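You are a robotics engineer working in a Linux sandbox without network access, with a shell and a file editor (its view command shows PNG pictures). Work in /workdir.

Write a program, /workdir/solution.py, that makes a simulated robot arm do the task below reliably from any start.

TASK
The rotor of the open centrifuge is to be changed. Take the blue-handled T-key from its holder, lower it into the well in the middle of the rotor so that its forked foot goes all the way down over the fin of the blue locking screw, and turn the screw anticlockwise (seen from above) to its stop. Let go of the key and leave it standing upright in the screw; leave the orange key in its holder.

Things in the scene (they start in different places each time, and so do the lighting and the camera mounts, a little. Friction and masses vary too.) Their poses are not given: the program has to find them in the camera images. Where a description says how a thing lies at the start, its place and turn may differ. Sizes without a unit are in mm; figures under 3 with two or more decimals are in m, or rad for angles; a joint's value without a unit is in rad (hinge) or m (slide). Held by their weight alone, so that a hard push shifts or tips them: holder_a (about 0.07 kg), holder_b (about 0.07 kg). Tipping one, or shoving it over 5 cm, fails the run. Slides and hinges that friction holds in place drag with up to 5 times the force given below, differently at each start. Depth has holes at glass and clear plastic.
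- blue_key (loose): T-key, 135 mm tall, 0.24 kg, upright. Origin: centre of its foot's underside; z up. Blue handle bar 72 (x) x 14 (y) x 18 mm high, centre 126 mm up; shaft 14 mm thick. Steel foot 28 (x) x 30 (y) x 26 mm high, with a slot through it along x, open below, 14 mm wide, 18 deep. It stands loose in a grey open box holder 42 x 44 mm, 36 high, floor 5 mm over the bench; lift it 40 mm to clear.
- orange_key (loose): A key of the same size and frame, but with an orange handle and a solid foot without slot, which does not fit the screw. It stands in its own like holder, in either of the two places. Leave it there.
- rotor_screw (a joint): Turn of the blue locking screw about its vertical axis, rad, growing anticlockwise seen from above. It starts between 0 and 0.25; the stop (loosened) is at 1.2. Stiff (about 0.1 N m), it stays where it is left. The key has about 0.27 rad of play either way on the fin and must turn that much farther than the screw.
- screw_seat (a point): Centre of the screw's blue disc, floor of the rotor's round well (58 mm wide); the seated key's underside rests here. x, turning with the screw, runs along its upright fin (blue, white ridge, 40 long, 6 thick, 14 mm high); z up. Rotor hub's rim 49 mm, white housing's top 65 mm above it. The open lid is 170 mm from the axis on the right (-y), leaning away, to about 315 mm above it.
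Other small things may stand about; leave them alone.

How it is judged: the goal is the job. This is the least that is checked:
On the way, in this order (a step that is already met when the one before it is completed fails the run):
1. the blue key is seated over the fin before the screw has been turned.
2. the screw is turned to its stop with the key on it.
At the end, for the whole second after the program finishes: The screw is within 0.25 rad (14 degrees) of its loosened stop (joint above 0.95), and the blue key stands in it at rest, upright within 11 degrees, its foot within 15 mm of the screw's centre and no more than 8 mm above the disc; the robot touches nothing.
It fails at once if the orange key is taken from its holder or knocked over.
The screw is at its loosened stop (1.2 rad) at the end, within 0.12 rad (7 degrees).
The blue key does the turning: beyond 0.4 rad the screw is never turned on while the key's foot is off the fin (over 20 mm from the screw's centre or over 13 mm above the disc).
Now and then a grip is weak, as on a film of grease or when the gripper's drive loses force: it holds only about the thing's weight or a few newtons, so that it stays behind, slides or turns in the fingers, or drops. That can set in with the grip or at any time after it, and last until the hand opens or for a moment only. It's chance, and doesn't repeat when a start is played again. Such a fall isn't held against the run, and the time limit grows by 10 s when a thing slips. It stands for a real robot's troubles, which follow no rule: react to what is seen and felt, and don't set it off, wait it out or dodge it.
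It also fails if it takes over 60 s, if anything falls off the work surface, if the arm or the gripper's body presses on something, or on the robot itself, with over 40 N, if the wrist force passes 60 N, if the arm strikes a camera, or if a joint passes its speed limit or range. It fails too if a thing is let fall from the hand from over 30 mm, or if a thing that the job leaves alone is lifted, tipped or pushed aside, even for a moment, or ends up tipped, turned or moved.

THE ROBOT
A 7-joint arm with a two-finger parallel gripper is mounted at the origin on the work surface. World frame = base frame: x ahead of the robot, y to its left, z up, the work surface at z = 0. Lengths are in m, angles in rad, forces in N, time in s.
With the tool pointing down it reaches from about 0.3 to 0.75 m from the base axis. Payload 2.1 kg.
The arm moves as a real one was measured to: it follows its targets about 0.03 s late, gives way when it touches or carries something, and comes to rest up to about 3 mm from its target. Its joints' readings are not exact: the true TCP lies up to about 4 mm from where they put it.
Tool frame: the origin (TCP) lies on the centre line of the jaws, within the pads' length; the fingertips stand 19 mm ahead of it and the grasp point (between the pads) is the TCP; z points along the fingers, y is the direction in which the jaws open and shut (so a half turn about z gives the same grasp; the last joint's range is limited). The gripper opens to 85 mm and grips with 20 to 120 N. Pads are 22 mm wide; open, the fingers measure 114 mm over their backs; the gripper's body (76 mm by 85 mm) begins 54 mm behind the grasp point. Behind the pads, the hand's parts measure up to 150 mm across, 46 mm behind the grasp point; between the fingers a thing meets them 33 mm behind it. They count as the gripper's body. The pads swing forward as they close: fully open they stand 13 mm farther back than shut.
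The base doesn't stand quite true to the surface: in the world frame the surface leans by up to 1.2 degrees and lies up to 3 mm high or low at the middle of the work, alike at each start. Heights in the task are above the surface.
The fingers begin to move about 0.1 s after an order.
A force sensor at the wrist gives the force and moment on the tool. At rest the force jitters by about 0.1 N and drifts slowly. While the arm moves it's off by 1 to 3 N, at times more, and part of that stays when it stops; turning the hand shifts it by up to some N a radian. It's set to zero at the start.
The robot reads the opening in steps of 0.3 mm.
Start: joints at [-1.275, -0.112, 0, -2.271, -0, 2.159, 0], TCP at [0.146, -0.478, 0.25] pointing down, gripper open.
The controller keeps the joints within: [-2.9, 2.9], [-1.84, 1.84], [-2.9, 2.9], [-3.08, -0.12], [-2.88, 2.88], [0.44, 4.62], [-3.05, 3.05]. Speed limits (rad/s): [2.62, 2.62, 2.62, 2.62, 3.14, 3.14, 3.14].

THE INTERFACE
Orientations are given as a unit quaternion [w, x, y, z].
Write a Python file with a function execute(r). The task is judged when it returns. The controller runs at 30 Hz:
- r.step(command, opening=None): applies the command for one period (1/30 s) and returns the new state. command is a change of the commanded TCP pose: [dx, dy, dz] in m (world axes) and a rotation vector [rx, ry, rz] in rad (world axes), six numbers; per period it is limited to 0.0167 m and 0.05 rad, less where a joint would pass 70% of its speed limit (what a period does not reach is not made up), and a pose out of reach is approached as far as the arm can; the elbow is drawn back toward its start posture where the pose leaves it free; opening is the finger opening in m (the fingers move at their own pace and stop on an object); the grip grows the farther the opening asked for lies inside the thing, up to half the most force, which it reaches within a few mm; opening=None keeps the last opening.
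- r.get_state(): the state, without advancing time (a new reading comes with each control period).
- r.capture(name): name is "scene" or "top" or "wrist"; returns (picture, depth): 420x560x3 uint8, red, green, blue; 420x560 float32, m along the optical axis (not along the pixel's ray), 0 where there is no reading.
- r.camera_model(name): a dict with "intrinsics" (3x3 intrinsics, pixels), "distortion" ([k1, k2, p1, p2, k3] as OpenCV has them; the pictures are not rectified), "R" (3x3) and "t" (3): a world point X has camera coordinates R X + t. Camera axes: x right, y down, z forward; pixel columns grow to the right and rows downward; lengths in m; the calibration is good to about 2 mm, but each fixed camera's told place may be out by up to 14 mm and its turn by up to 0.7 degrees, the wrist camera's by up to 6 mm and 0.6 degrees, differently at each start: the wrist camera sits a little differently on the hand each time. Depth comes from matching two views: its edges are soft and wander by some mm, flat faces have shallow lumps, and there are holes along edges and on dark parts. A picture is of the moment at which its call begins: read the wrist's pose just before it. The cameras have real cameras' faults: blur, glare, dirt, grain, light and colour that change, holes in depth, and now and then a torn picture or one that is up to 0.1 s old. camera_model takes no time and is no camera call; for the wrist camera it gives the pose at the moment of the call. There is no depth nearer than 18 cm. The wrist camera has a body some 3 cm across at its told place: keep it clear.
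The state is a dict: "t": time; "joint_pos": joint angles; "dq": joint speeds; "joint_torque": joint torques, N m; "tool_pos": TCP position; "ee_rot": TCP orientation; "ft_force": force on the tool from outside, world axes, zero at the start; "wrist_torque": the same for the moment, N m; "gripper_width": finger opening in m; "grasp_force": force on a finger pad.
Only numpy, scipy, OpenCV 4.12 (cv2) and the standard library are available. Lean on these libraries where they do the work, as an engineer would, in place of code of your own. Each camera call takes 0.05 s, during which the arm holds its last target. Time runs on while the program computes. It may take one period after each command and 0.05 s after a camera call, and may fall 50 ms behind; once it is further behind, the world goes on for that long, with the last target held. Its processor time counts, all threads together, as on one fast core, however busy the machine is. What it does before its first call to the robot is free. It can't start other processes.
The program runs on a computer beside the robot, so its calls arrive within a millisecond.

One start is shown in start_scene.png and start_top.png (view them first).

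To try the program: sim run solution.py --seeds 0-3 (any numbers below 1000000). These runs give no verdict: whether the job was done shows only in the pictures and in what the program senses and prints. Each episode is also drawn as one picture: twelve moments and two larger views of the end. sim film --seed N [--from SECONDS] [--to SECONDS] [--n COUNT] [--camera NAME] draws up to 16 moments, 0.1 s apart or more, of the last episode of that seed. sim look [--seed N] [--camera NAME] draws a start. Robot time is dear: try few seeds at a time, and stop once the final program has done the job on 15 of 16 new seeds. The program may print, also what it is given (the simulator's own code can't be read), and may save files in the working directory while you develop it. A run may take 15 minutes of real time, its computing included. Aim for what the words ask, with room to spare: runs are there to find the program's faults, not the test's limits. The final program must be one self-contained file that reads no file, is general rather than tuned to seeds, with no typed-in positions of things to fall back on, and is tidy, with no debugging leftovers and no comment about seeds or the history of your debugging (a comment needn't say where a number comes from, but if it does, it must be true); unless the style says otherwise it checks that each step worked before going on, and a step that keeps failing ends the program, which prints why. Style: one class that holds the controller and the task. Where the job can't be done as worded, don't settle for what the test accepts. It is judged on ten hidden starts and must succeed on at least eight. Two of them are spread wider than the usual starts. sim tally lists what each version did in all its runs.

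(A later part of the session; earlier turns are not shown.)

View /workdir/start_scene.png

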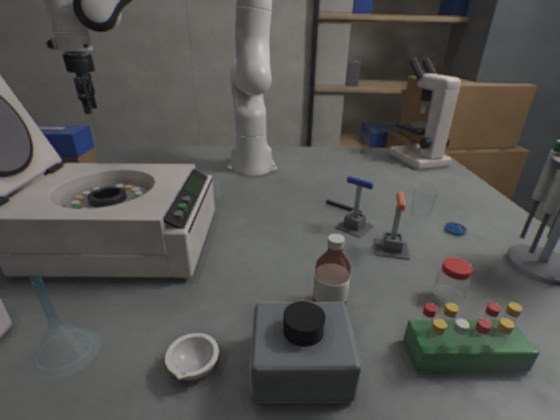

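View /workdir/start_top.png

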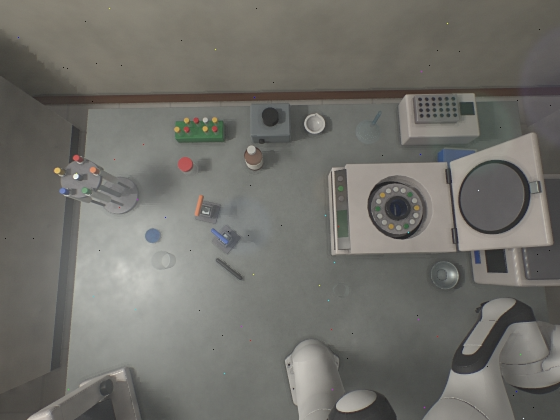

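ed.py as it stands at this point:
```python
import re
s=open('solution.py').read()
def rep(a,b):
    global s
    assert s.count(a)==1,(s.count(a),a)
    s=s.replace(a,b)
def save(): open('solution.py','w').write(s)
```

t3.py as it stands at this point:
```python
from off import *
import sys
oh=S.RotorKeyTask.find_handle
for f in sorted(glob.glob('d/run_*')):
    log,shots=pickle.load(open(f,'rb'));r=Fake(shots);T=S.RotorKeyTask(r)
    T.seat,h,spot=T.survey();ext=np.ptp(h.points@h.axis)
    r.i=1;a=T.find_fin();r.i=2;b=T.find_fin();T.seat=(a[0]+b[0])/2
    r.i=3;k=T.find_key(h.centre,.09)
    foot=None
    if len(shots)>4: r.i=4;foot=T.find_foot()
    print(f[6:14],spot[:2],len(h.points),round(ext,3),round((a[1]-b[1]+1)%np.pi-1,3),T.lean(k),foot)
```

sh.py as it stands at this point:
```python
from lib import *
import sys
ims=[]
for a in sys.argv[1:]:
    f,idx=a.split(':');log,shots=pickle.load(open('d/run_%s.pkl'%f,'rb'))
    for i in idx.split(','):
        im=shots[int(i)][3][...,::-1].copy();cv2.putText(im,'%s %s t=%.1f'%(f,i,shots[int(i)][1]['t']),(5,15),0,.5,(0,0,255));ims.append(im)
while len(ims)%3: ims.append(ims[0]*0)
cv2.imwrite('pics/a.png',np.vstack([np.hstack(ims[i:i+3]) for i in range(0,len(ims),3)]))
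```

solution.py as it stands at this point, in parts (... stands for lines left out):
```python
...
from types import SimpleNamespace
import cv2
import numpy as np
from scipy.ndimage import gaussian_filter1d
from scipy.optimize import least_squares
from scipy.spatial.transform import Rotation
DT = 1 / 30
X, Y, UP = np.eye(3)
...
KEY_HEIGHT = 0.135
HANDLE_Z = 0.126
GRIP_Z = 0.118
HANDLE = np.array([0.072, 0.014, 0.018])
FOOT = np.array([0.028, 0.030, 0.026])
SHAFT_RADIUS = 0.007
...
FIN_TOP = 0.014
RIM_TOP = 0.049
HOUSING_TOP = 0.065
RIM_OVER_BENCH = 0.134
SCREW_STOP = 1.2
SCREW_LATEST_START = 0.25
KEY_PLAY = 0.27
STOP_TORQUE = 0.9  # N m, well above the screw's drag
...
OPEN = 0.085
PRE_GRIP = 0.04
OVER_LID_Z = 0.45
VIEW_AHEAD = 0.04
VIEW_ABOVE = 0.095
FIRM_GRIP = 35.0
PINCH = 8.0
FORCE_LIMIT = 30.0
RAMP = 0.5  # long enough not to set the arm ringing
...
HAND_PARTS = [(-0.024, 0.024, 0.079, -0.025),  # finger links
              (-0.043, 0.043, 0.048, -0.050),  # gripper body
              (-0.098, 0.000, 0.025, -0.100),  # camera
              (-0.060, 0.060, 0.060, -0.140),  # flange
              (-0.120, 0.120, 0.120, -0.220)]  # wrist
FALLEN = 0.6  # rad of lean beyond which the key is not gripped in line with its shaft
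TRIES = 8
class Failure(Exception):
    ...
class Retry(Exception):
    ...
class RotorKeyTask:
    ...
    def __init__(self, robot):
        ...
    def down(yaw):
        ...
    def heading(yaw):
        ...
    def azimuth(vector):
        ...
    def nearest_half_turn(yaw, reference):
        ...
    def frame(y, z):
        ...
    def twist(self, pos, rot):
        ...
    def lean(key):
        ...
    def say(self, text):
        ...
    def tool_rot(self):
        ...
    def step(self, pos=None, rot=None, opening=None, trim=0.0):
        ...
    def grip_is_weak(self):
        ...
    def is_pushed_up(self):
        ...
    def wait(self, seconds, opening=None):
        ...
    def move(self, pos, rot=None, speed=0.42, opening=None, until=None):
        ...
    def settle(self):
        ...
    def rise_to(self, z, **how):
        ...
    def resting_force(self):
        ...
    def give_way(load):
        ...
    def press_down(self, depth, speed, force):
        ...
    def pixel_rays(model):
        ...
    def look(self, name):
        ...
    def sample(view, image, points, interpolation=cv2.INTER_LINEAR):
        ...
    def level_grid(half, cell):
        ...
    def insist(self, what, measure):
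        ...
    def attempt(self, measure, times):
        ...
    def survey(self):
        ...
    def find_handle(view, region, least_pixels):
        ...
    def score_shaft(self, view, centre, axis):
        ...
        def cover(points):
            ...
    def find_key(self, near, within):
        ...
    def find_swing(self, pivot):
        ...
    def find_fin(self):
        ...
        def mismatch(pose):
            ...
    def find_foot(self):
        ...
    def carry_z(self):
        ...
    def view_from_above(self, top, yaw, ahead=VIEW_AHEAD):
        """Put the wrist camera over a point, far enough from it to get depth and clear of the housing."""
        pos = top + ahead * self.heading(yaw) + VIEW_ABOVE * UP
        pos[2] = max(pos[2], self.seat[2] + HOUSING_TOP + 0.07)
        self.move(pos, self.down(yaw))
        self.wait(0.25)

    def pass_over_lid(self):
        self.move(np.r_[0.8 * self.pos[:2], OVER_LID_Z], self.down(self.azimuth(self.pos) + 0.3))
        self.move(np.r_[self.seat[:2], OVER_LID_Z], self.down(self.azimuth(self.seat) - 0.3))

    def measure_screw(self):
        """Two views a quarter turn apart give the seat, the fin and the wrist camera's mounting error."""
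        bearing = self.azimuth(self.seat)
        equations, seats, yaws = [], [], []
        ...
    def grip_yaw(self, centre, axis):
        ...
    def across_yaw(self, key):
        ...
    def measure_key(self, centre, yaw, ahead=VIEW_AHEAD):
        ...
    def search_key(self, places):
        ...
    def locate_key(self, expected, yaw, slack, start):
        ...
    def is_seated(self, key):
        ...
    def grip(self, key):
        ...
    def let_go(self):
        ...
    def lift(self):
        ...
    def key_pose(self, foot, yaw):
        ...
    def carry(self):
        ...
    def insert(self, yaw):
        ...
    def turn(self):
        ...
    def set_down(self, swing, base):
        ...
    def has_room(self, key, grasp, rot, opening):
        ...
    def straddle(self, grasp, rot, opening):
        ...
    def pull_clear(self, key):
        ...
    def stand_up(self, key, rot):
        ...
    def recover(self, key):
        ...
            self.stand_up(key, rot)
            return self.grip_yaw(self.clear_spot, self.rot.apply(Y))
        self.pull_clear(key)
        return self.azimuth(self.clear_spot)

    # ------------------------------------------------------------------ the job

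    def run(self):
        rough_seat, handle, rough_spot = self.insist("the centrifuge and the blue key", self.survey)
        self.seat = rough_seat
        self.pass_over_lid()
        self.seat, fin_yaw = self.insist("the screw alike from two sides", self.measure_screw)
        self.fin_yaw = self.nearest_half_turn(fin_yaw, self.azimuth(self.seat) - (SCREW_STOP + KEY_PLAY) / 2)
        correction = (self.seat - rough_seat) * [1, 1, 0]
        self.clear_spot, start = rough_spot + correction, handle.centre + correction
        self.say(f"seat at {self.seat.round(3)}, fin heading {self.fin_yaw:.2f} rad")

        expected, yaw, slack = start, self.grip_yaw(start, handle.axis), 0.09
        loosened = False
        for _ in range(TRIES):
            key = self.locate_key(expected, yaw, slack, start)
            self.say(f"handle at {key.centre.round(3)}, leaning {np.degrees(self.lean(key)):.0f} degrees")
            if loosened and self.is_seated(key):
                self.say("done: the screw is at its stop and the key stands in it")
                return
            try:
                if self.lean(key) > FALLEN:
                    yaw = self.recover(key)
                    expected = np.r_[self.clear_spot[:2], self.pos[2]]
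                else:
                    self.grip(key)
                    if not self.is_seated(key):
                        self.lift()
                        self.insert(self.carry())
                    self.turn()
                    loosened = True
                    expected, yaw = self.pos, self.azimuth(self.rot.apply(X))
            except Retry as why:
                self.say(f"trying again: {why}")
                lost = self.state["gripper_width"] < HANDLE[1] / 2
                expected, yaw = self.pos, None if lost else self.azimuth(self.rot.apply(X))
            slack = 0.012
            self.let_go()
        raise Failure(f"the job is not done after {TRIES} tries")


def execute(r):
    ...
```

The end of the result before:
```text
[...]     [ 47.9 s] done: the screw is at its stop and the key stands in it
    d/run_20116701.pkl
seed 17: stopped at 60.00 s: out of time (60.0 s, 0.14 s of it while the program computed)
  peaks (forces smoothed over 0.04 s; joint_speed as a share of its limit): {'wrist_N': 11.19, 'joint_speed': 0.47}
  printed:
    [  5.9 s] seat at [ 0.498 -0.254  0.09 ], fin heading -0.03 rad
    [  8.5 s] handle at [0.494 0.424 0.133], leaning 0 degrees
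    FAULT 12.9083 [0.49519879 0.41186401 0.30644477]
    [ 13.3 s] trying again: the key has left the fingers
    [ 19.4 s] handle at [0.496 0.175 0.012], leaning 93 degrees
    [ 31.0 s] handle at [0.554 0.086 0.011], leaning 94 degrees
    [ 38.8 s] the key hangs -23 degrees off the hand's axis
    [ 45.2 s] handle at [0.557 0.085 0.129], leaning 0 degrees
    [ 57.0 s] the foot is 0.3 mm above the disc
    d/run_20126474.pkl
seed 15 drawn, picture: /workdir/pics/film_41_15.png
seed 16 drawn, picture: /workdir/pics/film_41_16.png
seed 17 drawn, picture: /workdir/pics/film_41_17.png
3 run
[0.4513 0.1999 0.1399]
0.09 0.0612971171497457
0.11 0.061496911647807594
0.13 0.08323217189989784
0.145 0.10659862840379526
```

```bash
cd /workdir; sed -n '1,/finding things/p' solution.py; awk 'length>120' solution.py; wc -l solution.py
```

```text
"""Loosen the centrifuge's rotor screw with the blue T-key and leave the key standing in it."""
from types import SimpleNamespace

import cv2
import numpy as np
from scipy.ndimage import gaussian_filter1d
from scipy.optimize import least_squares
from scipy.spatial.transform import Rotation

DT = 1 / 30
X, Y, UP = np.eye(3)

# The key: heights above the foot's underside, and sizes (m).
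KEY_HEIGHT = 0.135
HANDLE_Z = 0.126
GRIP_Z = 0.118
HANDLE = np.array([0.072, 0.014, 0.018])
FOOT = np.array([0.028, 0.030, 0.026])
SHAFT_RADIUS = 0.007

# The centrifuge: heights (m; above the screw's disc unless named otherwise) and the screw's travel (rad).
FIN_TOP = 0.014
RIM_TOP = 0.049
HOUSING_TOP = 0.065
RIM_OVER_BENCH = 0.134
SCREW_STOP = 1.2
SCREW_LATEST_START = 0.25
KEY_PLAY = 0.27
STOP_TORQUE = 0.9  # N m, well above the screw's drag

# The hand (m, N, s).
OPEN = 0.085
PRE_GRIP = 0.04
OVER_LID_Z = 0.45
VIEW_AHEAD = 0.04
VIEW_ABOVE = 0.095
FIRM_GRIP = 35.0
PINCH = 8.0
FORCE_LIMIT = 30.0
RAMP = 0.5  # long enough not to set the arm ringing

# Room that the hand needs, in the tool frame: x from, x to, half width, z of the part's front.
HAND_PARTS = [(-0.024, 0.024, 0.079, -0.025),  # finger links
              (-0.043, 0.043, 0.048, -0.050),  # gripper body
              (-0.098, 0.000, 0.025, -0.100),  # camera
              (-0.060, 0.060, 0.060, -0.140),  # flange
              (-0.120, 0.120, 0.120, -0.220)]  # wrist

FALLEN = 0.6  # rad of lean beyond which the key is not gripped in line with its shaft
TRIES = 8


class Failure(Exception):
    """The job cannot go on."""


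class Retry(Exception):
    """A step went wrong in a way that a fresh grip can mend."""


class RotorKeyTask:
    """Arm controller, perception and the steps of the job."""

    def __init__(self, robot):
        self.r = robot
        self.rays = {name: self.pixel_rays(robot.camera_model(name)) for name in ("top", "wrist")}
        self.state = robot.get_state()
        self.pos = np.array(self.state["tool_pos"])  # the TCP's target pose
        self.rot = self.tool_rot()
        self.mount_error = np.zeros(3)  # the wrist camera's told place less its true one, tool frame
        self.holding = False
        self.weak_periods = 0
        self.has_slipped = False  # the present grip has been weak at some time
        self.seat = None
        self.fin_yaw = None  # at the start
        self.screw_moved = False
        self.clear_spot = None
        self.foot = None  # underside of the held key's foot, tool frame

    # ------------------------------------------------------------------ geometry

    @staticmethod
    def down(yaw):
        """Tool pointing down, its x axis at the given heading."""
        return Rotation.from_euler("xz", [np.pi, yaw])

    @staticmethod
    def heading(yaw):
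        return np.array([np.cos(yaw), np.sin(yaw), 0.0])

    @staticmethod
    def azimuth(vector):
        return np.arctan2(vector[1], vector[0])

    @staticmethod
    def nearest_half_turn(yaw, reference):
        return reference + (yaw - reference + np.pi / 2) % np.pi - np.pi / 2

    @staticmethod
    def frame(y, z):
        """The rotation with this y axis and a z axis as near to z as that allows."""
        return Rotation.align_vectors([y, z], [Y, UP], weights=[np.inf, 1])[0]

    def twist(self, pos, rot):
        """The hand's heading against the arm's, which is about what the last joint has to turn."""
        return (self.azimuth(rot.apply(X)) - self.azimuth(pos) + np.pi) % (2 * np.pi) - np.pi

    @staticmethod
    def lean(key):
        return np.arccos(np.clip(key.rot.apply(UP)[2], -1, 1))

    def say(self, text):
        print(f"[{self.state['t']:5.1f} s] {text}")

    # ------------------------------------------------------------------ motion

    def tool_rot(self):
        return Rotation.from_quat(self.state["ee_rot"], scalar_first=True)

    def step(self, pos=None, rot=None, opening=None, trim=0.0):
        """Command one period; trim takes out that share of the arm's following error."""
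        pos = self.pos if pos is None else pos
        rot = self.rot if rot is None else rot
        shift = pos - self.pos + trim * (self.pos - self.state["tool_pos"])
        turn = (rot * self.rot.inv()).as_rotvec() + trim * (self.rot * self.tool_rot().inv()).as_rotvec()
        self.state = self.r.step(np.r_[shift, turn], opening)
        self.pos, self.rot = np.array(pos), rot
        weak = self.holding and self.state["grasp_force"] < FIRM_GRIP
        self.weak_periods = self.weak_periods + 1 if weak else 0
        self.has_slipped = self.holding and (weak or self.has_slipped)
        if self.holding and self.state["gripper_width"] < HANDLE[1] / 2:
            raise Retry("the key has left the fingers")

    def grip_is_weak(self):
        return self.weak_periods > 4

    def is_pushed_up(self):
        return self.state["ft_force"][2] > 8

    def wait(self, seconds, opening=None):
        for _ in range(round(seconds / DT)):
            self.step(opening=opening)

    def move(self, pos, rot=None, speed=0.42, opening=None, until=None):
        """Straight move with smooth ramps; returns False if the condition until cuts it short."""
        if rot is not None:
            swing = self.twist(pos, rot) - self.twist(self.pos, self.rot)
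            if abs(swing) > 2.4:  # the shorter way round could lead past the last joint's limit
                self.move(self.pos, Rotation.from_rotvec(UP * swing / 2) * self.rot)
        start, start_rot = self.pos, self.rot
        turn = np.zeros(3) if rot is None else (rot * start_rot.inv()).as_rotvec()
        length = np.linalg.norm(pos - start)
        reach = max(np.linalg.norm(start[:2]), np.linalg.norm(pos[:2]))
        speed = min(speed, np.interp(reach, [0.64, 0.74], [0.42, 0.28]))  # a stretched elbow has to turn faster
        ramp = RAMP if length > 0.006 or np.linalg.norm(turn) > 0.05 else RAMP / 4
        cruise = max(length / speed, abs(turn[2]) / 1.2, np.linalg.norm(turn[:2]) / 0.5, ramp / 3)
        pulse = np.sin(np.linspace(0, np.pi, round(ramp / DT) + 1)[1:-1])
        shares = np.cumsum(np.convolve(np.ones(int(np.ceil(cruise / DT))), pulse))
        for share in shares / shares[-1]:
            self.step(start + share * (pos - start), Rotation.from_rotvec(share * turn) * start_rot, opening)
            if until is not None and until():
                return False
            if np.linalg.norm(self.state["ft_force"]) > FORCE_LIMIT:
                raise Failure("the hand ran into something")
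        if np.linalg.norm(self.pos - self.state["tool_pos"]) > 0.009:
            self.settle()
        return True

    def settle(self):
        """Bring the resting arm onto its target."""
        self.wait(0.1)
        for _ in range(15):
            if (np.linalg.norm(self.pos - self.state["tool_pos"]) < 0.0006
                    and (self.rot * self.tool_rot().inv()).magnitude() < 0.01):
                break
            self.step(trim=0.2)

    def rise_to(self, z, **how):
        return z <= self.pos[2] or self.move(np.r_[self.pos[:2], z], **how)

    def resting_force(self):
        readings = []
        for _ in range(3):
            self.step()
            readings.append(self.state["ft_force"])
        return np.mean(readings, axis=0)

    @staticmethod
    def give_way(load):
        """Sideways shift for one period that eases a sideways load."""
        side = np.r_[load[:2], 0.0]
        size = np.linalg.norm(side)
        return side / max(size, 1e-6) * np.clip((size - 2.5) * 6e-5, 0, 5e-4)

    def press_down(self, depth, speed, force):
        """Lower the hand until it is pushed up by force, then ease off; False if depth runs out first."""
        rest = self.resting_force()
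        floor, lag = self.state["tool_pos"][2] - depth, self.state["tool_pos"][2] - self.pos[2]
        while self.state["tool_pos"][2] > floor and self.pos[2] > floor - 0.01:
            load = self.state["ft_force"] - rest
            if load[2] > force:
                self.move(np.r_[self.pos[:2], self.state["tool_pos"][2] - lag + 0.0005])
                return True
            self.step(self.pos - UP * speed * DT + self.give_way(load))
        return False

    # ------------------------------------------------------------------ cameras

    @staticmethod
    def pixel_rays(model):
        pixels = np.dstack(np.meshgrid(np.arange(560.0), np.arange(420.0)))
        flat = cv2.undistortPoints(pixels.reshape(-1, 1, 2), model["intrinsics"], model["distortion"])
        return np.dstack([flat.reshape(420, 560, 2), np.ones((420, 560))]).astype(np.float32)

    def look(self, name):
        """A picture with its world points (NaN where there is no depth) and a measure of blueness."""
        self.state = self.r.get_state()
        model = dict(self.r.camera_model(name))
        picture, depth = self.r.capture(name)
        if name == "wrist":
            model["t"] = model["t"] + model["R"] @ self.tool_rot().apply(self.mount_error)
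        depth = np.where(depth > 0, depth, np.nan)
        points = (self.rays[name] * depth[..., None] - model["t"]) @ model["R"]
        red, green, blue = cv2.split(cv2.blur(picture, (3, 3)).astype(np.float32))
        blueness = (blue - np.maximum(red, green)) / ((red + green + blue) / 3 + 10)
        return SimpleNamespace(model=model, eye=-model["t"] @ model["R"], picture=picture, depth=depth,
                               points=points, blueness=blueness)

    @staticmethod
    def sample(view, image, points, interpolation=cv2.INTER_LINEAR):
        """The image's values where a 2-D array of world points appears in the view."""
        m = view.model
        local = points.reshape(-1, 3) @ m["R"].T + m["t"]
        pixels = cv2.projectPoints(local, np.zeros(3), np.zeros(3), m["intrinsics"], m["distortion"])[0]
        pixels = pixels.reshape(*points.shape[:2], 2).astype(np.float32)
        return cv2.remap(image.astype(np.float32), pixels, None, interpolation)

    @staticmethod
    def level_grid(half, cell):
        ticks = np.arange(-half, half + cell / 2, cell)
        return np.dstack([*np.meshgrid(ticks, ticks), np.zeros((len(ticks),) * 2)])

    def insist(self, what, measure):
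        """Repeat a measurement that a bad picture may spoil."""
        found = self.attempt(measure, 4)
        if found is None:
            raise Failure(f"cannot see {what}")
        return found

    def attempt(self, measure, times):
        for _ in range(times):
            found = measure()
            if found is not None:
                return found
            self.wait(0.1)
        return None

    # ------------------------------------------------------------------ perception

    def survey(self):
        """Rough places of the seat, the blue handle and a clear patch of bench, from the top camera."""
        view = self.look("top")
        x, y, z = view.points.transpose(2, 0, 1)
        bench = view.points[(x > 0.15) & (x < 0.8) & (abs(y) < 0.6) & (abs(z) < 0.05)][::20]
        basis = np.c_[bench[:, :2], np.ones(len(bench))]
        plane = least_squares(lambda c: basis @ c - bench[:, 2], np.zeros(3), loss="cauchy", f_scale=0.003).x
        view.points[..., 2] -= plane[0] * x + plane[1] * y + plane[2]
        height = cv2.medianBlur(np.nan_to_num(view.points[..., 2], nan=0.05).astype(np.float32), 3)

        # The bowl's profile from the axis outward: well, hub, rotor, gap, housing.
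        profile = np.interp(np.linalg.norm(self.level_grid(0.128, 0.004), axis=-1),
                            [0.024, 0.034, 0.042, 0.05, 0.085, 0.092, 0.1, 0.112],
                            [0.09, 0.134, 0.134, 0.122, 0.122, 0.095, 0.095, 0.15]).astype(np.float32)
        grid = self.level_grid(0.6, 0.004) + 0.5 * X
        heights = self.sample(view, height, grid + RIM_OVER_BENCH * UP)
        misfit, _, (col, row), _ = cv2.minMaxLoc(cv2.matchTemplate(heights, profile, cv2.TM_SQDIFF))
        rim = grid[row + len(profile) // 2, col + len(profile) // 2] + RIM_OVER_BENCH * UP

        slender = cv2.blur((height > 0.08).astype(np.float32), (25, 25)) < 0.45
        at_handle_height = abs(view.points[..., 2] - KEY_HEIGHT) < 0.025
        handle = self.find_handle(view, (np.hypot(x, y) < 0.85) & slender & at_handle_height, 15)
        if handle is None or np.sqrt(misfit / profile.size) > 0.025:
            return None

        bare = (abs(self.sample(view, height, grid)) < 0.008).astype(np.uint8)
        room = cv2.distanceTransform(bare, cv2.DIST_L2, 5) * 0.004
        radius = np.linalg.norm(grid, axis=-1)
        detour = np.linalg.norm(grid - (rim + handle.centre) / 2, axis=-1)
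        handy = (radius > 0.41) & (radius < 0.62) & (grid[..., 1] > rim[1])
        merit = np.where(handy, np.minimum(room, 0.13) - 0.1 * detour, -1)
        return rim - RIM_TOP * UP, handle, grid.reshape(-1, 3)[merit.argmax()]

    @staticmethod
    def find_handle(view, region, least_pixels):
        """The blue patch in region that is most like the handle: its points, their centre and long axis."""
        mask = (region & (view.blueness > 0.2)).astype(np.uint8)
        count, labels = cv2.connectedComponents(cv2.dilate(mask, np.ones((3, 3), np.uint8)))
        best, best_misfit = None, 0.02
        for label in 1 + np.flatnonzero(np.bincount(labels[mask > 0], minlength=count)[1:] >= least_pixels):
            patch = view.points[(labels == label) & (mask > 0)]
            points = patch[np.linalg.norm(patch - np.median(patch, axis=0), axis=1) < 0.05]
            for limit in (0.02, 0.013, None):
                if len(points) < least_pixels:
                    break
                mean, axes = points.mean(axis=0), np.linalg.eigh(np.cov(points.T))[1]
                if limit:
                    points = patch[np.linalg.norm((patch - mean) @ axes[:, :2], axis=1) < limit]
                    continue
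                low, high = np.percentile(points @ axes, [2, 98], axis=0)
                misfit = np.linalg.norm((high - low)[1:] - [0.016, 0.069])
                if misfit < best_misfit and len(points) > 0.7 * len(patch):
                    best = SimpleNamespace(points=points, centre=axes @ (low + high) / 2, axis=axes[:, 2])
                    best_misfit = misfit
        return best

    def score_shaft(self, view, centre, axis):
        """The key's possible up directions about its handle, and how well shaft and foot fit the depth for each.

        A score near zero means that they would be hidden, a negative one that the camera sees through them.
        """
        rolls = np.radians(np.arange(-130, 131))
        ups = Rotation.from_rotvec(rolls[:, None] * axis).apply(self.frame(axis, UP).apply(UP))
        stations = np.arange(0.02, HANDLE_Z - 0.004, 0.005)
        radii = np.where(stations < HANDLE_Z - FOOT[2] + 0.002, SHAFT_RADIUS, FOOT[1] / 2)
        spine = centre - ups[:, None] * stations[:, None]

        def cover(points):
            """How far in front of the points the seen surface lies."""
            seen = self.sample(view, view.depth, points, cv2.INTER_NEAREST)
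            return (points - view.eye) @ view.model["R"][2] - np.where(seen > 0, seen, np.nan)

        front = cover(spine)
        beside = (radii[:, None] + 0.008) * axis
        stands_out = ~(np.fmax(cover(spine + beside), cover(spine - beside)) > front - 0.005)
        support = stands_out * np.nan_to_num(np.exp(-(front / radii - 1.1) ** 2))
        score = (support - 2 * (front < -0.003)).sum(axis=1)
        return ups, gaussian_filter1d(score, 1.5)

    def find_key(self, near, within):
        """The key's pose (centre of the handle, rotation), standing or fallen, from the wrist camera."""
        view = self.look("wrist")
        region = np.linalg.norm(view.points[..., :2] - near[:2], axis=-1) < within
        in_well = np.linalg.norm(view.points - self.seat - 0.015 * UP, axis=-1) < 0.045
        level_with_it = view.points[..., 2] > near[2] - 0.05  # tried first, to keep out blue things underneath
        handle = self.find_handle(view, region & level_with_it, 120) or self.find_handle(view, region & ~in_well, 120)
        if handle is None:
            return None
        sight = (handle.centre - view.eye) / np.linalg.norm(handle.centre - view.eye)
        ups, score = self.score_shaft(view, handle.centre + 0.006 * sight, handle.axis)
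        upright = ups[:, 2].argmax()
        if score.max() > 6:
            up = ups[score.argmax()]
        else:  # the shaft is hidden behind the handle
            up = ups[upright if score[upright] > -6 else (ups @ sight).argmin()]
        axis = handle.axis
        if up[2] > np.cos(np.radians(7)):
            up, axis = UP, self.heading(self.azimuth(axis))
        rot = self.frame(np.cross(up, axis), up)

        # The face that looks at the camera lies half the handle's size from its centre.
        local, facing = rot.apply(handle.points, inverse=True), rot.apply(-sight, inverse=True)
        centre = np.percentile(local, [3, 97], axis=0).mean(axis=0)
        face = 1 + abs(facing[1:]).argmax()
        side = np.sign(facing[face])
        centre[face] = side * (np.percentile(side * local[:, face], 65) - HANDLE[face] / 2)
        return SimpleNamespace(centre=rot.apply(centre), rot=rot, view=view)

    def find_swing(self, pivot):
        """The angle about the jaws' axis at which a key held by its handle's ends hangs off the tool's axis."""
        view, hand = self.look("wrist"), self.tool_rot()
        ups, score = self.score_shaft(view, self.state["tool_pos"] + hand.apply(pivot), hand.apply(Y))
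        hanging = hand.apply(-ups, inverse=True)
        swings = np.arctan2(hanging[:, 0], hanging[:, 2])
        if score.max() > 3:
            return swings[score.argmax()]
        # No depth on the shaft: the foot's edge is where the camera first sees past the key.
        possible = (score > -1) & (abs(swings) < 1.3)
        return swings[possible].min() + 0.15 if possible.any() else 0.0

    def find_fin(self):
        """The seat's place and the fin's heading, from the wrist camera."""
        view = self.look("wrist")
        z = view.points[..., 2]
        r = np.linalg.norm(view.points[..., :2] - self.seat[:2], axis=-1)
        housing = z[(r > 0.11) & (r < 0.18) & (abs(z - self.seat[2] - HOUSING_TOP) < 0.02)]
        if len(housing) < 500:
            return None
        rim_z = np.median(housing) - HOUSING_TOP + RIM_TOP
        grid = self.level_grid(0.11, 0.001) + np.r_[self.seat[:2], rim_z]
        at_rim_height = self.sample(view, abs(z - rim_z) < 0.006, grid)
        r = np.linalg.norm(self.level_grid(0.055, 0.001), axis=-1)
        ring = 1.0 * ((r > 0.029) & (r < 0.042)) - 0.3 * (r < 0.025) - 0.5 * ((r > 0.044) & (r < 0.052))
        rim = grid.reshape(-1, 3)[cv2.filter2D(at_rim_height, -1, ring).argmax()]
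        r = np.linalg.norm(view.points[..., :2] - rim[:2], axis=-1)
        rim_heights = z[(r > 0.032) & (r < 0.039) & (abs(z - rim_z) < 0.01)]
        if len(rim_heights) < 200:
            return None
        seat = np.r_[rim[:2], np.median(rim_heights) - RIM_TOP]

        # The fin's white ridge is the one bright thing in the red channel of the blue disc.
        grid = self.level_grid(0.024, 0.0005)
        disc = np.linalg.norm(grid, axis=-1) < 0.024
        red, xy = self.sample(view, view.picture[..., 0], grid + seat + FIN_TOP * UP)[disc], grid[disc][:, :2]
        red -= red.mean()
        red /= np.linalg.norm(red) + 1e-6

        def mismatch(pose):
            c, s = np.cos(pose[2]), np.sin(pose[2])
            along, across = ((xy - pose[:2]) @ [[c, -s], [s, c]]).T
            ridge = np.exp(-(across / 0.0028) ** 2) * (1 - np.tanh((abs(along) - 0.02) / 0.0016))
            ridge -= ridge.mean()
            return ridge / np.linalg.norm(ridge) - red

        starts = [np.array([0, 0, yaw]) for yaw in np.linspace(1, 1 + np.pi, 24)]
        fit = least_squares(mismatch, min(starts, key=lambda pose: np.linalg.norm(mismatch(pose))),
                            x_scale=[0.001, 0.001, 0.05], max_nfev=20)
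        correlation = 1 - fit.cost
        if correlation < 0.6 or np.linalg.norm(fit.x[:2]) > 0.005:
            return None
        return seat + np.r_[fit.x[:2], 0], fit.x[2]

    def find_foot(self):
        """The underside of the held key's foot in the tool frame, from the foot's top face."""
        view = self.look("wrist")
        points = view.points[np.isfinite(view.depth)]
        off_axis = np.linalg.norm(points[:, :2] - self.seat[:2], axis=1)
        free = points[:, 2] - self.seat[2] > np.where(off_axis < 0.025, FIN_TOP, HOUSING_TOP) + 0.005
        x, y, z = self.tool_rot().apply(points[free] - self.state["tool_pos"], inverse=True).T
        near = (abs(x) < 0.06) & (abs(y) < 0.02) & (z > 0.06) & (z < 0.135)
        counts, edges = np.histogram(z[near], np.arange(0.06, 0.137, 0.002))
        face = near & (abs(z - edges[counts.argmax()] - 0.001) < 0.003)
        if face.sum() < 60:
            return None
        left, right = np.percentile(y[face], [2, 98])
        if not 0.025 < right - left < 0.033:
            return None
        return np.array([np.percentile(x[face], 4) + FOOT[0] / 2, (left + right) / 2,
                         np.median(z[face]) + FOOT[2]])

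    # ------------------------------------------------------------------ finding things
755 solution.py
```

```bash
cd /workdir; cat > e8.py <<'E'
import ed
from ed import rep,save
rep('''    def twist(self''','''    @staticmethod
    def within_radius(pos, radius):
        """The point, drawn in toward the base's axis if it lies farther out than radius."""
        return np.r_[pos[:2] * min(1.0, radius / np.linalg.norm(pos[:2])), pos[2]]

    def twist(self''')
rep("        self.move(pos, self.down(yaw))\n        self.wait(0.25)","        self.move(self.within_radius(pos, 0.73), self.down(yaw))\n        self.wait(0.25)")
rep("        self.move(np.r_[self.seat[:2], OVER_LID_Z], self.down(self.azimuth(self.seat) - 0.3))","        self.move(self.within_radius(np.r_[self.seat[:2], OVER_LID_Z], 0.56), self.down(self.azimuth(self.seat) - 0.3))")
i=ed.s.index("            for limit in (0.02, 0.013, None):");j=ed.s.index("        return best\n")
ed.s=ed.s[:i]+'''            for limit in (0.02, 0.013):  # shed the stray points along the depth image's edges
                if len(points) >= least_pixels:
                    across = np.linalg.eigh(np.cov(points.T))[1][:, :2]
                    points = patch[np.linalg.norm((patch - points.mean(axis=0)) @ across, axis=1) < limit]
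            if len(points) < max(least_pixels, 0.7 * len(patch)):
                continue
            axes = np.linalg.eigh(np.cov(points.T))[1]
            low, high = np.percentile(points @ axes, [2, 98], axis=0)
            misfit = np.linalg.norm((high - low)[1:] - [0.016, 0.069])
            if misfit < best_misfit:
                best = SimpleNamespace(points=points, centre=axes @ (low + high) / 2, axis=axes[:, 2])
                best_misfit = misfit
'''+ed.s[j:]
rep('''    def pass_over_lid(self):
''','''    def pass_over_lid(self):
        """Go from the start, behind the open lid, to above the rotor."""
''')
rep('''    def run(self):
''','''    def run(self):
        """Measure the screw, then look at the key and take the next step until it stands in the loosened screw."""
''')
save()
E
python3 e8.py; awk 'length>120' solution.py; python3 t3.py | awk '{print $1,$5,$6,$7}' | tail -12; sim run solution.py --seeds 1000-1007 | grep -v drawn
```

```text
19671540 0.066 0.001 0.0
19711783 0.067 0.007 0.0
19720313 61 0.066 0.004
19805412 0.062 -0.0 0.0
19845682 0.06 -0.008 0.0
19850550 0.073 -0.003 0.0
19957896 61 0.067 0.001
19982097 0.063 -0.011 0.0
20030185 0.062 0.003 0.0
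20116701 0.067 -0.007 0.0
20124005 0.063 0.002 0.0
20126474 68 0.07 0.001
seed 1000: ran (24.07 s, 0.15 s of it while the program computed)
  peaks (forces smoothed over 0.04 s; joint_speed as a share of its limit): {'wrist_N': 10.19, 'joint_speed': 0.35}
  printed:
    [  6.1 s] seat at [ 0.573 -0.219  0.089], fin heading -0.03 rad
    [  8.2 s] handle at [0.497 0.333 0.132], leaning 0 degrees
    [ 17.2 s] the foot is 0.2 mm above the disc
    [ 20.8 s] stop met after 1.43 rad, with 0.98 N m
    [ 22.7 s] handle at [ 0.574 -0.219  0.215], leaning 0 degrees
    [ 22.7 s] done: the screw is at its stop and the key stands in it
seed 1001: ran (23.53 s, 0.15 s of it while the program computed)
  peaks (forces smoothed over 0.04 s; joint_speed as a share of its limit): {'wrist_N': 11.45, 'joint_speed': 0.58}
  printed:
    [  5.9 s] seat at [ 0.481 -0.224  0.086], fin heading 0.19 rad
    [  7.6 s] handle at [0.487 0.211 0.129], leaning 0 degrees
    [ 16.3 s] the foot is 0.4 mm above the disc
    [ 20.2 s] stop met after 1.54 rad, with 1.00 N m
    [ 22.2 s] handle at [ 0.481 -0.223  0.212], leaning 0 degrees
    [ 22.2 s] done: the screw is at its stop and the key stands in it
seed 1002: ran (24.03 s, 0.15 s of it while the program computed)
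  peaks (forces smoothed over 0.04 s; joint_speed as a share of its limit): {'wrist_N': 11.18, 'joint_speed': 0.46}
  printed:
    [  6.2 s] seat at [ 0.588 -0.191  0.091], fin heading -0.00 rad
    [  8.1 s] handle at [0.455 0.282 0.134], leaning 0 degrees
    [ 16.9 s] the foot is 0.8 mm above the disc
    [ 20.7 s] stop met after 1.49 rad, with 0.99 N m
    [ 22.7 s] handle at [ 0.589 -0.191  0.217], leaning 0 degrees
    [ 22.7 s] done: the screw is at its stop and the key stands in it
seed 1003: ran (23.96 s, 0.14 s of it while the program computed)
  peaks (forces smoothed over 0.04 s; joint_speed as a share of its limit): {'wrist_N': 10.07, 'joint_speed': 0.41}
  printed:
    [  6.0 s] seat at [ 0.472 -0.146  0.085], fin heading 0.27 rad
    [  8.4 s] handle at [0.601 0.323 0.129], leaning 0 degrees
    [ 17.3 s] the foot is 0.2 mm above the disc
    [ 20.6 s] stop met after 1.36 rad, with 0.99 N m
    [ 22.6 s] handle at [ 0.472 -0.145  0.211], leaning 0 degrees
    [ 22.6 s] done: the screw is at its stop and the key stands in it
seed 1004: ran (23.97 s, 0.12 s of it while the program computed)
  peaks (forces smoothed over 0.04 s; joint_speed as a share of its limit): {'wrist_N': 10.76, 'joint_speed': 0.38}
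  printed:
    [  6.2 s] seat at [ 0.605 -0.083  0.09 ], fin heading 0.08 rad
    [  8.3 s] handle at [0.504 0.409 0.134], leaning 0 degrees
    [ 17.1 s] the foot is 0.7 mm above the disc
    [ 20.7 s] stop met after 1.41 rad, with 0.96 N m
    [ 22.6 s] handle at [ 0.605 -0.083  0.216], leaning 0 degrees
    [ 22.6 s] done: the screw is at its stop and the key stands in it
seed 1005: ran (24.17 s, 0.09 s of it while the program computed)
  peaks (forces smoothed over 0.04 s; joint_speed as a share of its limit): {'wrist_N': 10.89, 'joint_speed': 0.37}
  printed:
    [  6.0 s] seat at [ 0.521 -0.219  0.089], fin heading 0.25 rad
    [  8.4 s] handle at [0.548 0.384 0.132], leaning 0 degrees
    [ 17.5 s] the foot is 0.1 mm above the disc
    [ 20.9 s] stop met after 1.37 rad, with 1.00 N m
    [ 22.8 s] handle at [ 0.523 -0.218  0.215], leaning 0 degrees
    [ 22.8 s] done: the screw is at its stop and the key stands in it
seed 1006: ran (22.6 s, 0.15 s of it while the program computed)
  peaks (forces smoothed over 0.04 s; joint_speed as a share of its limit): {'wrist_N': 11.2, 'joint_speed': 0.43}
  printed:
    [  6.0 s] seat at [ 0.525 -0.226  0.082], fin heading 0.07 rad
    [  7.7 s] handle at [0.487 0.17  0.125], leaning 0 degrees
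    [ 16.0 s] the foot is 0.3 mm above the disc
    [ 19.3 s] stop met after 1.34 rad, with 0.92 N m
    [ 21.2 s] handle at [ 0.526 -0.225  0.208], leaning 0 degrees
    [ 21.2 s] done: the screw is at its stop and the key stands in it
seed 1007: ran (23.28 s, 0.13 s of it while the program computed)
  peaks (forces smoothed over 0.04 s; joint_speed as a share of its limit): {'wrist_N': 10.49, 'joint_speed': 0.51}
  printed:
    [  6.2 s] seat at [ 0.558 -0.082  0.085], fin heading -0.02 rad
    [  8.1 s] handle at [0.59  0.244 0.13 ], leaning 0 degrees
    [ 16.4 s] the foot is 0.1 mm above the disc
    [ 20.0 s] stop met after 1.41 rad, with 0.94 N m
    [ 21.9 s] handle at [ 0.559 -0.081  0.211], leaning 0 degrees
    [ 21.9 s] done: the screw is at its stop and the key stands in it
8 run
```

```bash
cd /workdir; sim run solution.py --seeds 1008-1015 | grep -v "seat at"; sim tally | tail -30
```

```text
seed 1008: ran (22.53 s, 0.15 s of it while the program computed)
  peaks (forces smoothed over 0.04 s; joint_speed as a share of its limit): {'wrist_N': 10.32, 'joint_speed': 0.53}
  printed:
    [  7.9 s] handle at [0.529 0.146 0.134], leaning 0 degrees
    [ 16.0 s] the foot is 0.2 mm above the disc
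    [ 19.2 s] stop met after 1.31 rad, with 0.98 N m
    [ 21.2 s] handle at [ 0.526 -0.135  0.216], leaning 0 degrees
    [ 21.2 s] done: the screw is at its stop and the key stands in it
seed 1009: ran (22.91 s, 0.16 s of it while the program computed)
  peaks (forces smoothed over 0.04 s; joint_speed as a share of its limit): {'wrist_N': 10.47, 'joint_speed': 0.56}
  printed:
    [  8.0 s] handle at [0.54  0.127 0.129], leaning 0 degrees
    [ 16.3 s] the foot is 0.7 mm above the disc
    [ 19.6 s] stop met after 1.35 rad, with 0.99 N m
    [ 21.6 s] handle at [ 0.534 -0.175  0.21 ], leaning 0 degrees
    [ 21.6 s] done: the screw is at its stop and the key stands in it
seed 1010: ran (22.92 s, 0.17 s of it while the program computed)
  peaks (forces smoothed over 0.04 s; joint_speed as a share of its limit): {'wrist_N': 8.07, 'joint_speed': 0.5}
  printed:
    [  8.2 s] handle at [0.462 0.208 0.126], leaning 0 degrees
    [ 16.3 s] the foot is 0.3 mm above the disc
    [ 19.6 s] stop met after 1.35 rad, with 0.92 N m
    [ 21.6 s] handle at [ 0.639 -0.065  0.207], leaning 0 degrees
    [ 21.6 s] done: the screw is at its stop and the key stands in it
seed 1011: ran (23.74 s, 0.16 s of it while the program computed)
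  peaks (forces smoothed over 0.04 s; joint_speed as a share of its limit): {'wrist_N': 10.39, 'joint_speed': 0.41}
  printed:
    [  7.9 s] handle at [0.522 0.307 0.129], leaning 0 degrees
    [ 16.5 s] the foot is 0.2 mm above the disc
    [ 20.4 s] stop met after 1.52 rad, with 0.90 N m
    [ 22.4 s] handle at [ 0.448 -0.175  0.211], leaning 0 degrees
    [ 22.4 s] done: the screw is at its stop and the key stands in it
seed 1012: ran (23.72 s, 0.11 s of it while the program computed)
  peaks (forces smoothed over 0.04 s; joint_speed as a share of its limit): {'wrist_N': 11.23, 'joint_speed': 0.36}
  printed:
    [  8.0 s] handle at [0.425 0.309 0.131], leaning 0 degrees
    [ 16.8 s] the foot is 0.2 mm above the disc
    [ 20.4 s] stop met after 1.43 rad, with 0.92 N m
    [ 22.4 s] handle at [ 0.454 -0.238  0.214], leaning 0 degrees
    [ 22.4 s] done: the screw is at its stop and the key stands in it
seed 1013: ran (24.18 s, 0.1 s of it while the program computed)
  peaks (forces smoothed over 0.04 s; joint_speed as a share of its limit): {'wrist_N': 9.9, 'joint_speed': 0.4}
  printed:
    [  8.3 s] handle at [0.638 0.269 0.133], leaning 0 degrees
    [ 17.4 s] the foot is 0.6 mm above the disc
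    [ 20.9 s] stop met after 1.40 rad, with 0.99 N m
    [ 22.8 s] handle at [ 0.598 -0.2    0.215], leaning 0 degrees
    [ 22.8 s] done: the screw is at its stop and the key stands in it
seed 1014: ran (27.54 s, 0.11 s of it while the program computed)
  peaks (forces smoothed over 0.04 s; joint_speed as a share of its limit): {'wrist_N': 8.64, 'joint_speed': 0.6}
  printed:
    [  7.7 s] handle at [0.503 0.197 0.131], leaning 0 degrees
    [ 10.3 s] trying again: the handle slides in the fingers
    [ 12.3 s] handle at [0.503 0.198 0.131], leaning 0 degrees
    [ 20.7 s] the foot is 0.6 mm above the disc
    [ 24.2 s] stop met after 1.42 rad, with 0.94 N m
    [ 26.2 s] handle at [ 0.529 -0.226  0.214], leaning 0 degrees
    [ 26.2 s] done: the screw is at its stop and the key stands in it
seed 1015: ran (23.36 s, 0.14 s of it while the program computed)
  peaks (forces smoothed over 0.04 s; joint_speed as a share of its limit): {'wrist_N': 9.75, 'joint_speed': 0.6}
  printed:
    [  7.8 s] handle at [0.534 0.294 0.13 ], leaning 0 degrees
    [ 16.1 s] the foot is 0.3 mm above the disc
    [ 20.0 s] stop met after 1.54 rad, with 0.96 N m
    [ 22.0 s] handle at [ 0.453 -0.03   0.211], leaning 0 degrees
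    [ 22.0 s] done: the screw is at its stop and the key stands in it
seed 1008 drawn, picture: /workdir/pics/film_57_1008.png
seed 1009 drawn, picture: /workdir/pics/film_57_1009.png
seed 1010 drawn, picture: /workdir/pics/film_57_1010.png
seed 1011 drawn, picture: /workdir/pics/film_57_1011.png
seed 1012 drawn, picture: /workdir/pics/film_57_1012.png
seed 1013 drawn, picture: /workdir/pics/film_57_1013.png
seed 1014 drawn, picture: /workdir/pics/film_57_1014.png
seed 1015 drawn, picture: /workdir/pics/film_57_1015.png
8 run
versions 1-7: 24 runs
version 8, dev_fc.py: 1 runs, on seeds 5; peak wrist force 9 N, highest fall 39 mm, largest shift of a thing to be left alone 0 mm
version 9, dev_fd.py: 1 runs, on seeds 6; peak wrist force 11 N, highest fall 0 mm, largest shift of a thing to be left alone 0 mm
version 10, dev_fe.py: 1 runs, on seeds 8; peak wrist force 8 N, highest fall 0 mm, largest shift of a thing to be left alone 1 mm
version 11, dev_ff.py: 1 runs, on seeds 7; peak wrist force 10 N, highest fall 32 mm, largest shift of a thing to be left alone 0 mm
version 12, dev_fg.py: 1 runs, on seeds 9; peak wrist force 16 N, highest fall 5 mm, largest shift of a thing to be left alone 0 mm
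version 13, dev_fg.py: 1 runs, on seeds 9; peak wrist force 10 N, highest fall 0 mm, largest shift of a thing to be left alone 0 mm
version 14, dev_fh.py: 2 runs, on seeds 10-11; peak wrist force 14 N, highest fall 133 mm, largest shift of a thing to be left alone 18 mm
version 15, dev_fh.py: 1 runs, on seeds 10; peak wrist force 11 N, highest fall 133 mm, largest shift of a thing to be left alone 19 mm
version 16, dev_fi.py: 2 runs, on seeds 12-13; peak wrist force 16 N, highest fall 50 mm, largest shift of a thing to be left alone 0 mm
version 17, dev_fh.py: 3 runs, on seeds 10,14-15; peak wrist force 29 N, highest fall 159 mm, largest shift of a thing to be left alone 11 mm
version 18, dev_fh.py: 3 runs, on seeds 15-17; peak wrist force 16 N, highest fall 130 mm, largest shift of a thing to be left alone 0 mm
version 19, solution.py as it stands: 16 runs, on seeds 1000-1015; peak wrist force 11 N, highest fall 0 mm, largest shift of a thing to be left alone 0 mm
```

```bash
cd /workdir; python3 - <<'E'
import cv2,glob,numpy as np
fs=sorted(glob.glob('pics/film_*_10[01][0-9].png'),key=lambda f:f[-8:])
ims=[]
for f in fs:
    im=cv2.imread(f);a=cv2.resize(im[675:],(600,225));cv2.putText(a,f[-8:-4],(250,20),0,.6,(0,0,255),2);ims.append(a)
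print(len(ims))
while len(ims)%3: ims.append(ims[0]*0)
cv2.imwrite('pics/a.png',np.vstack([np.hstack(ims[i:i+3]) for i in range(0,len(ims),3)]))
E
grep -nE "seed|debug|pickle|open\(" solution.py
```

View /workdir/pics/a.png

```text
16
```

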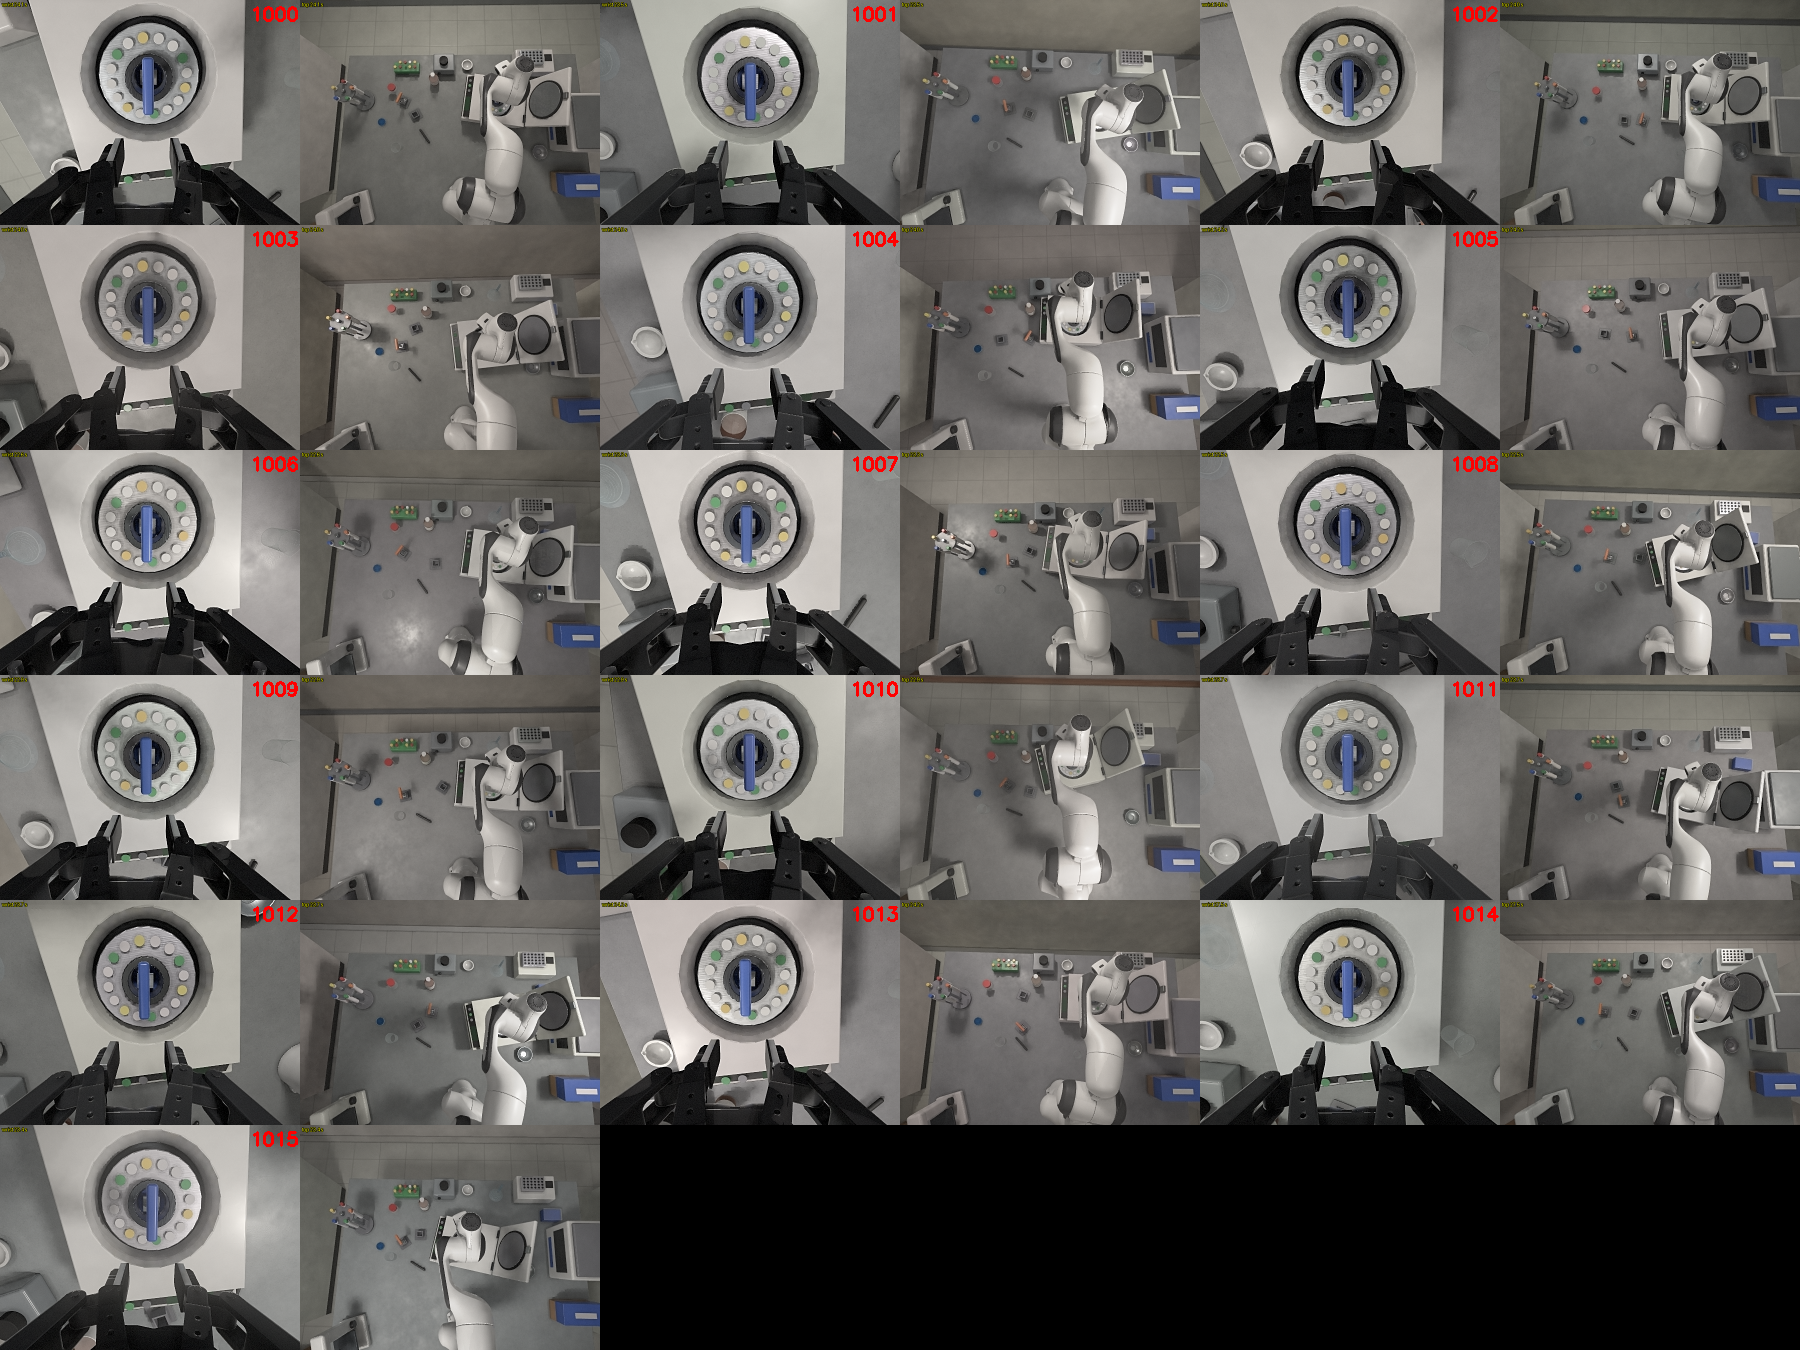

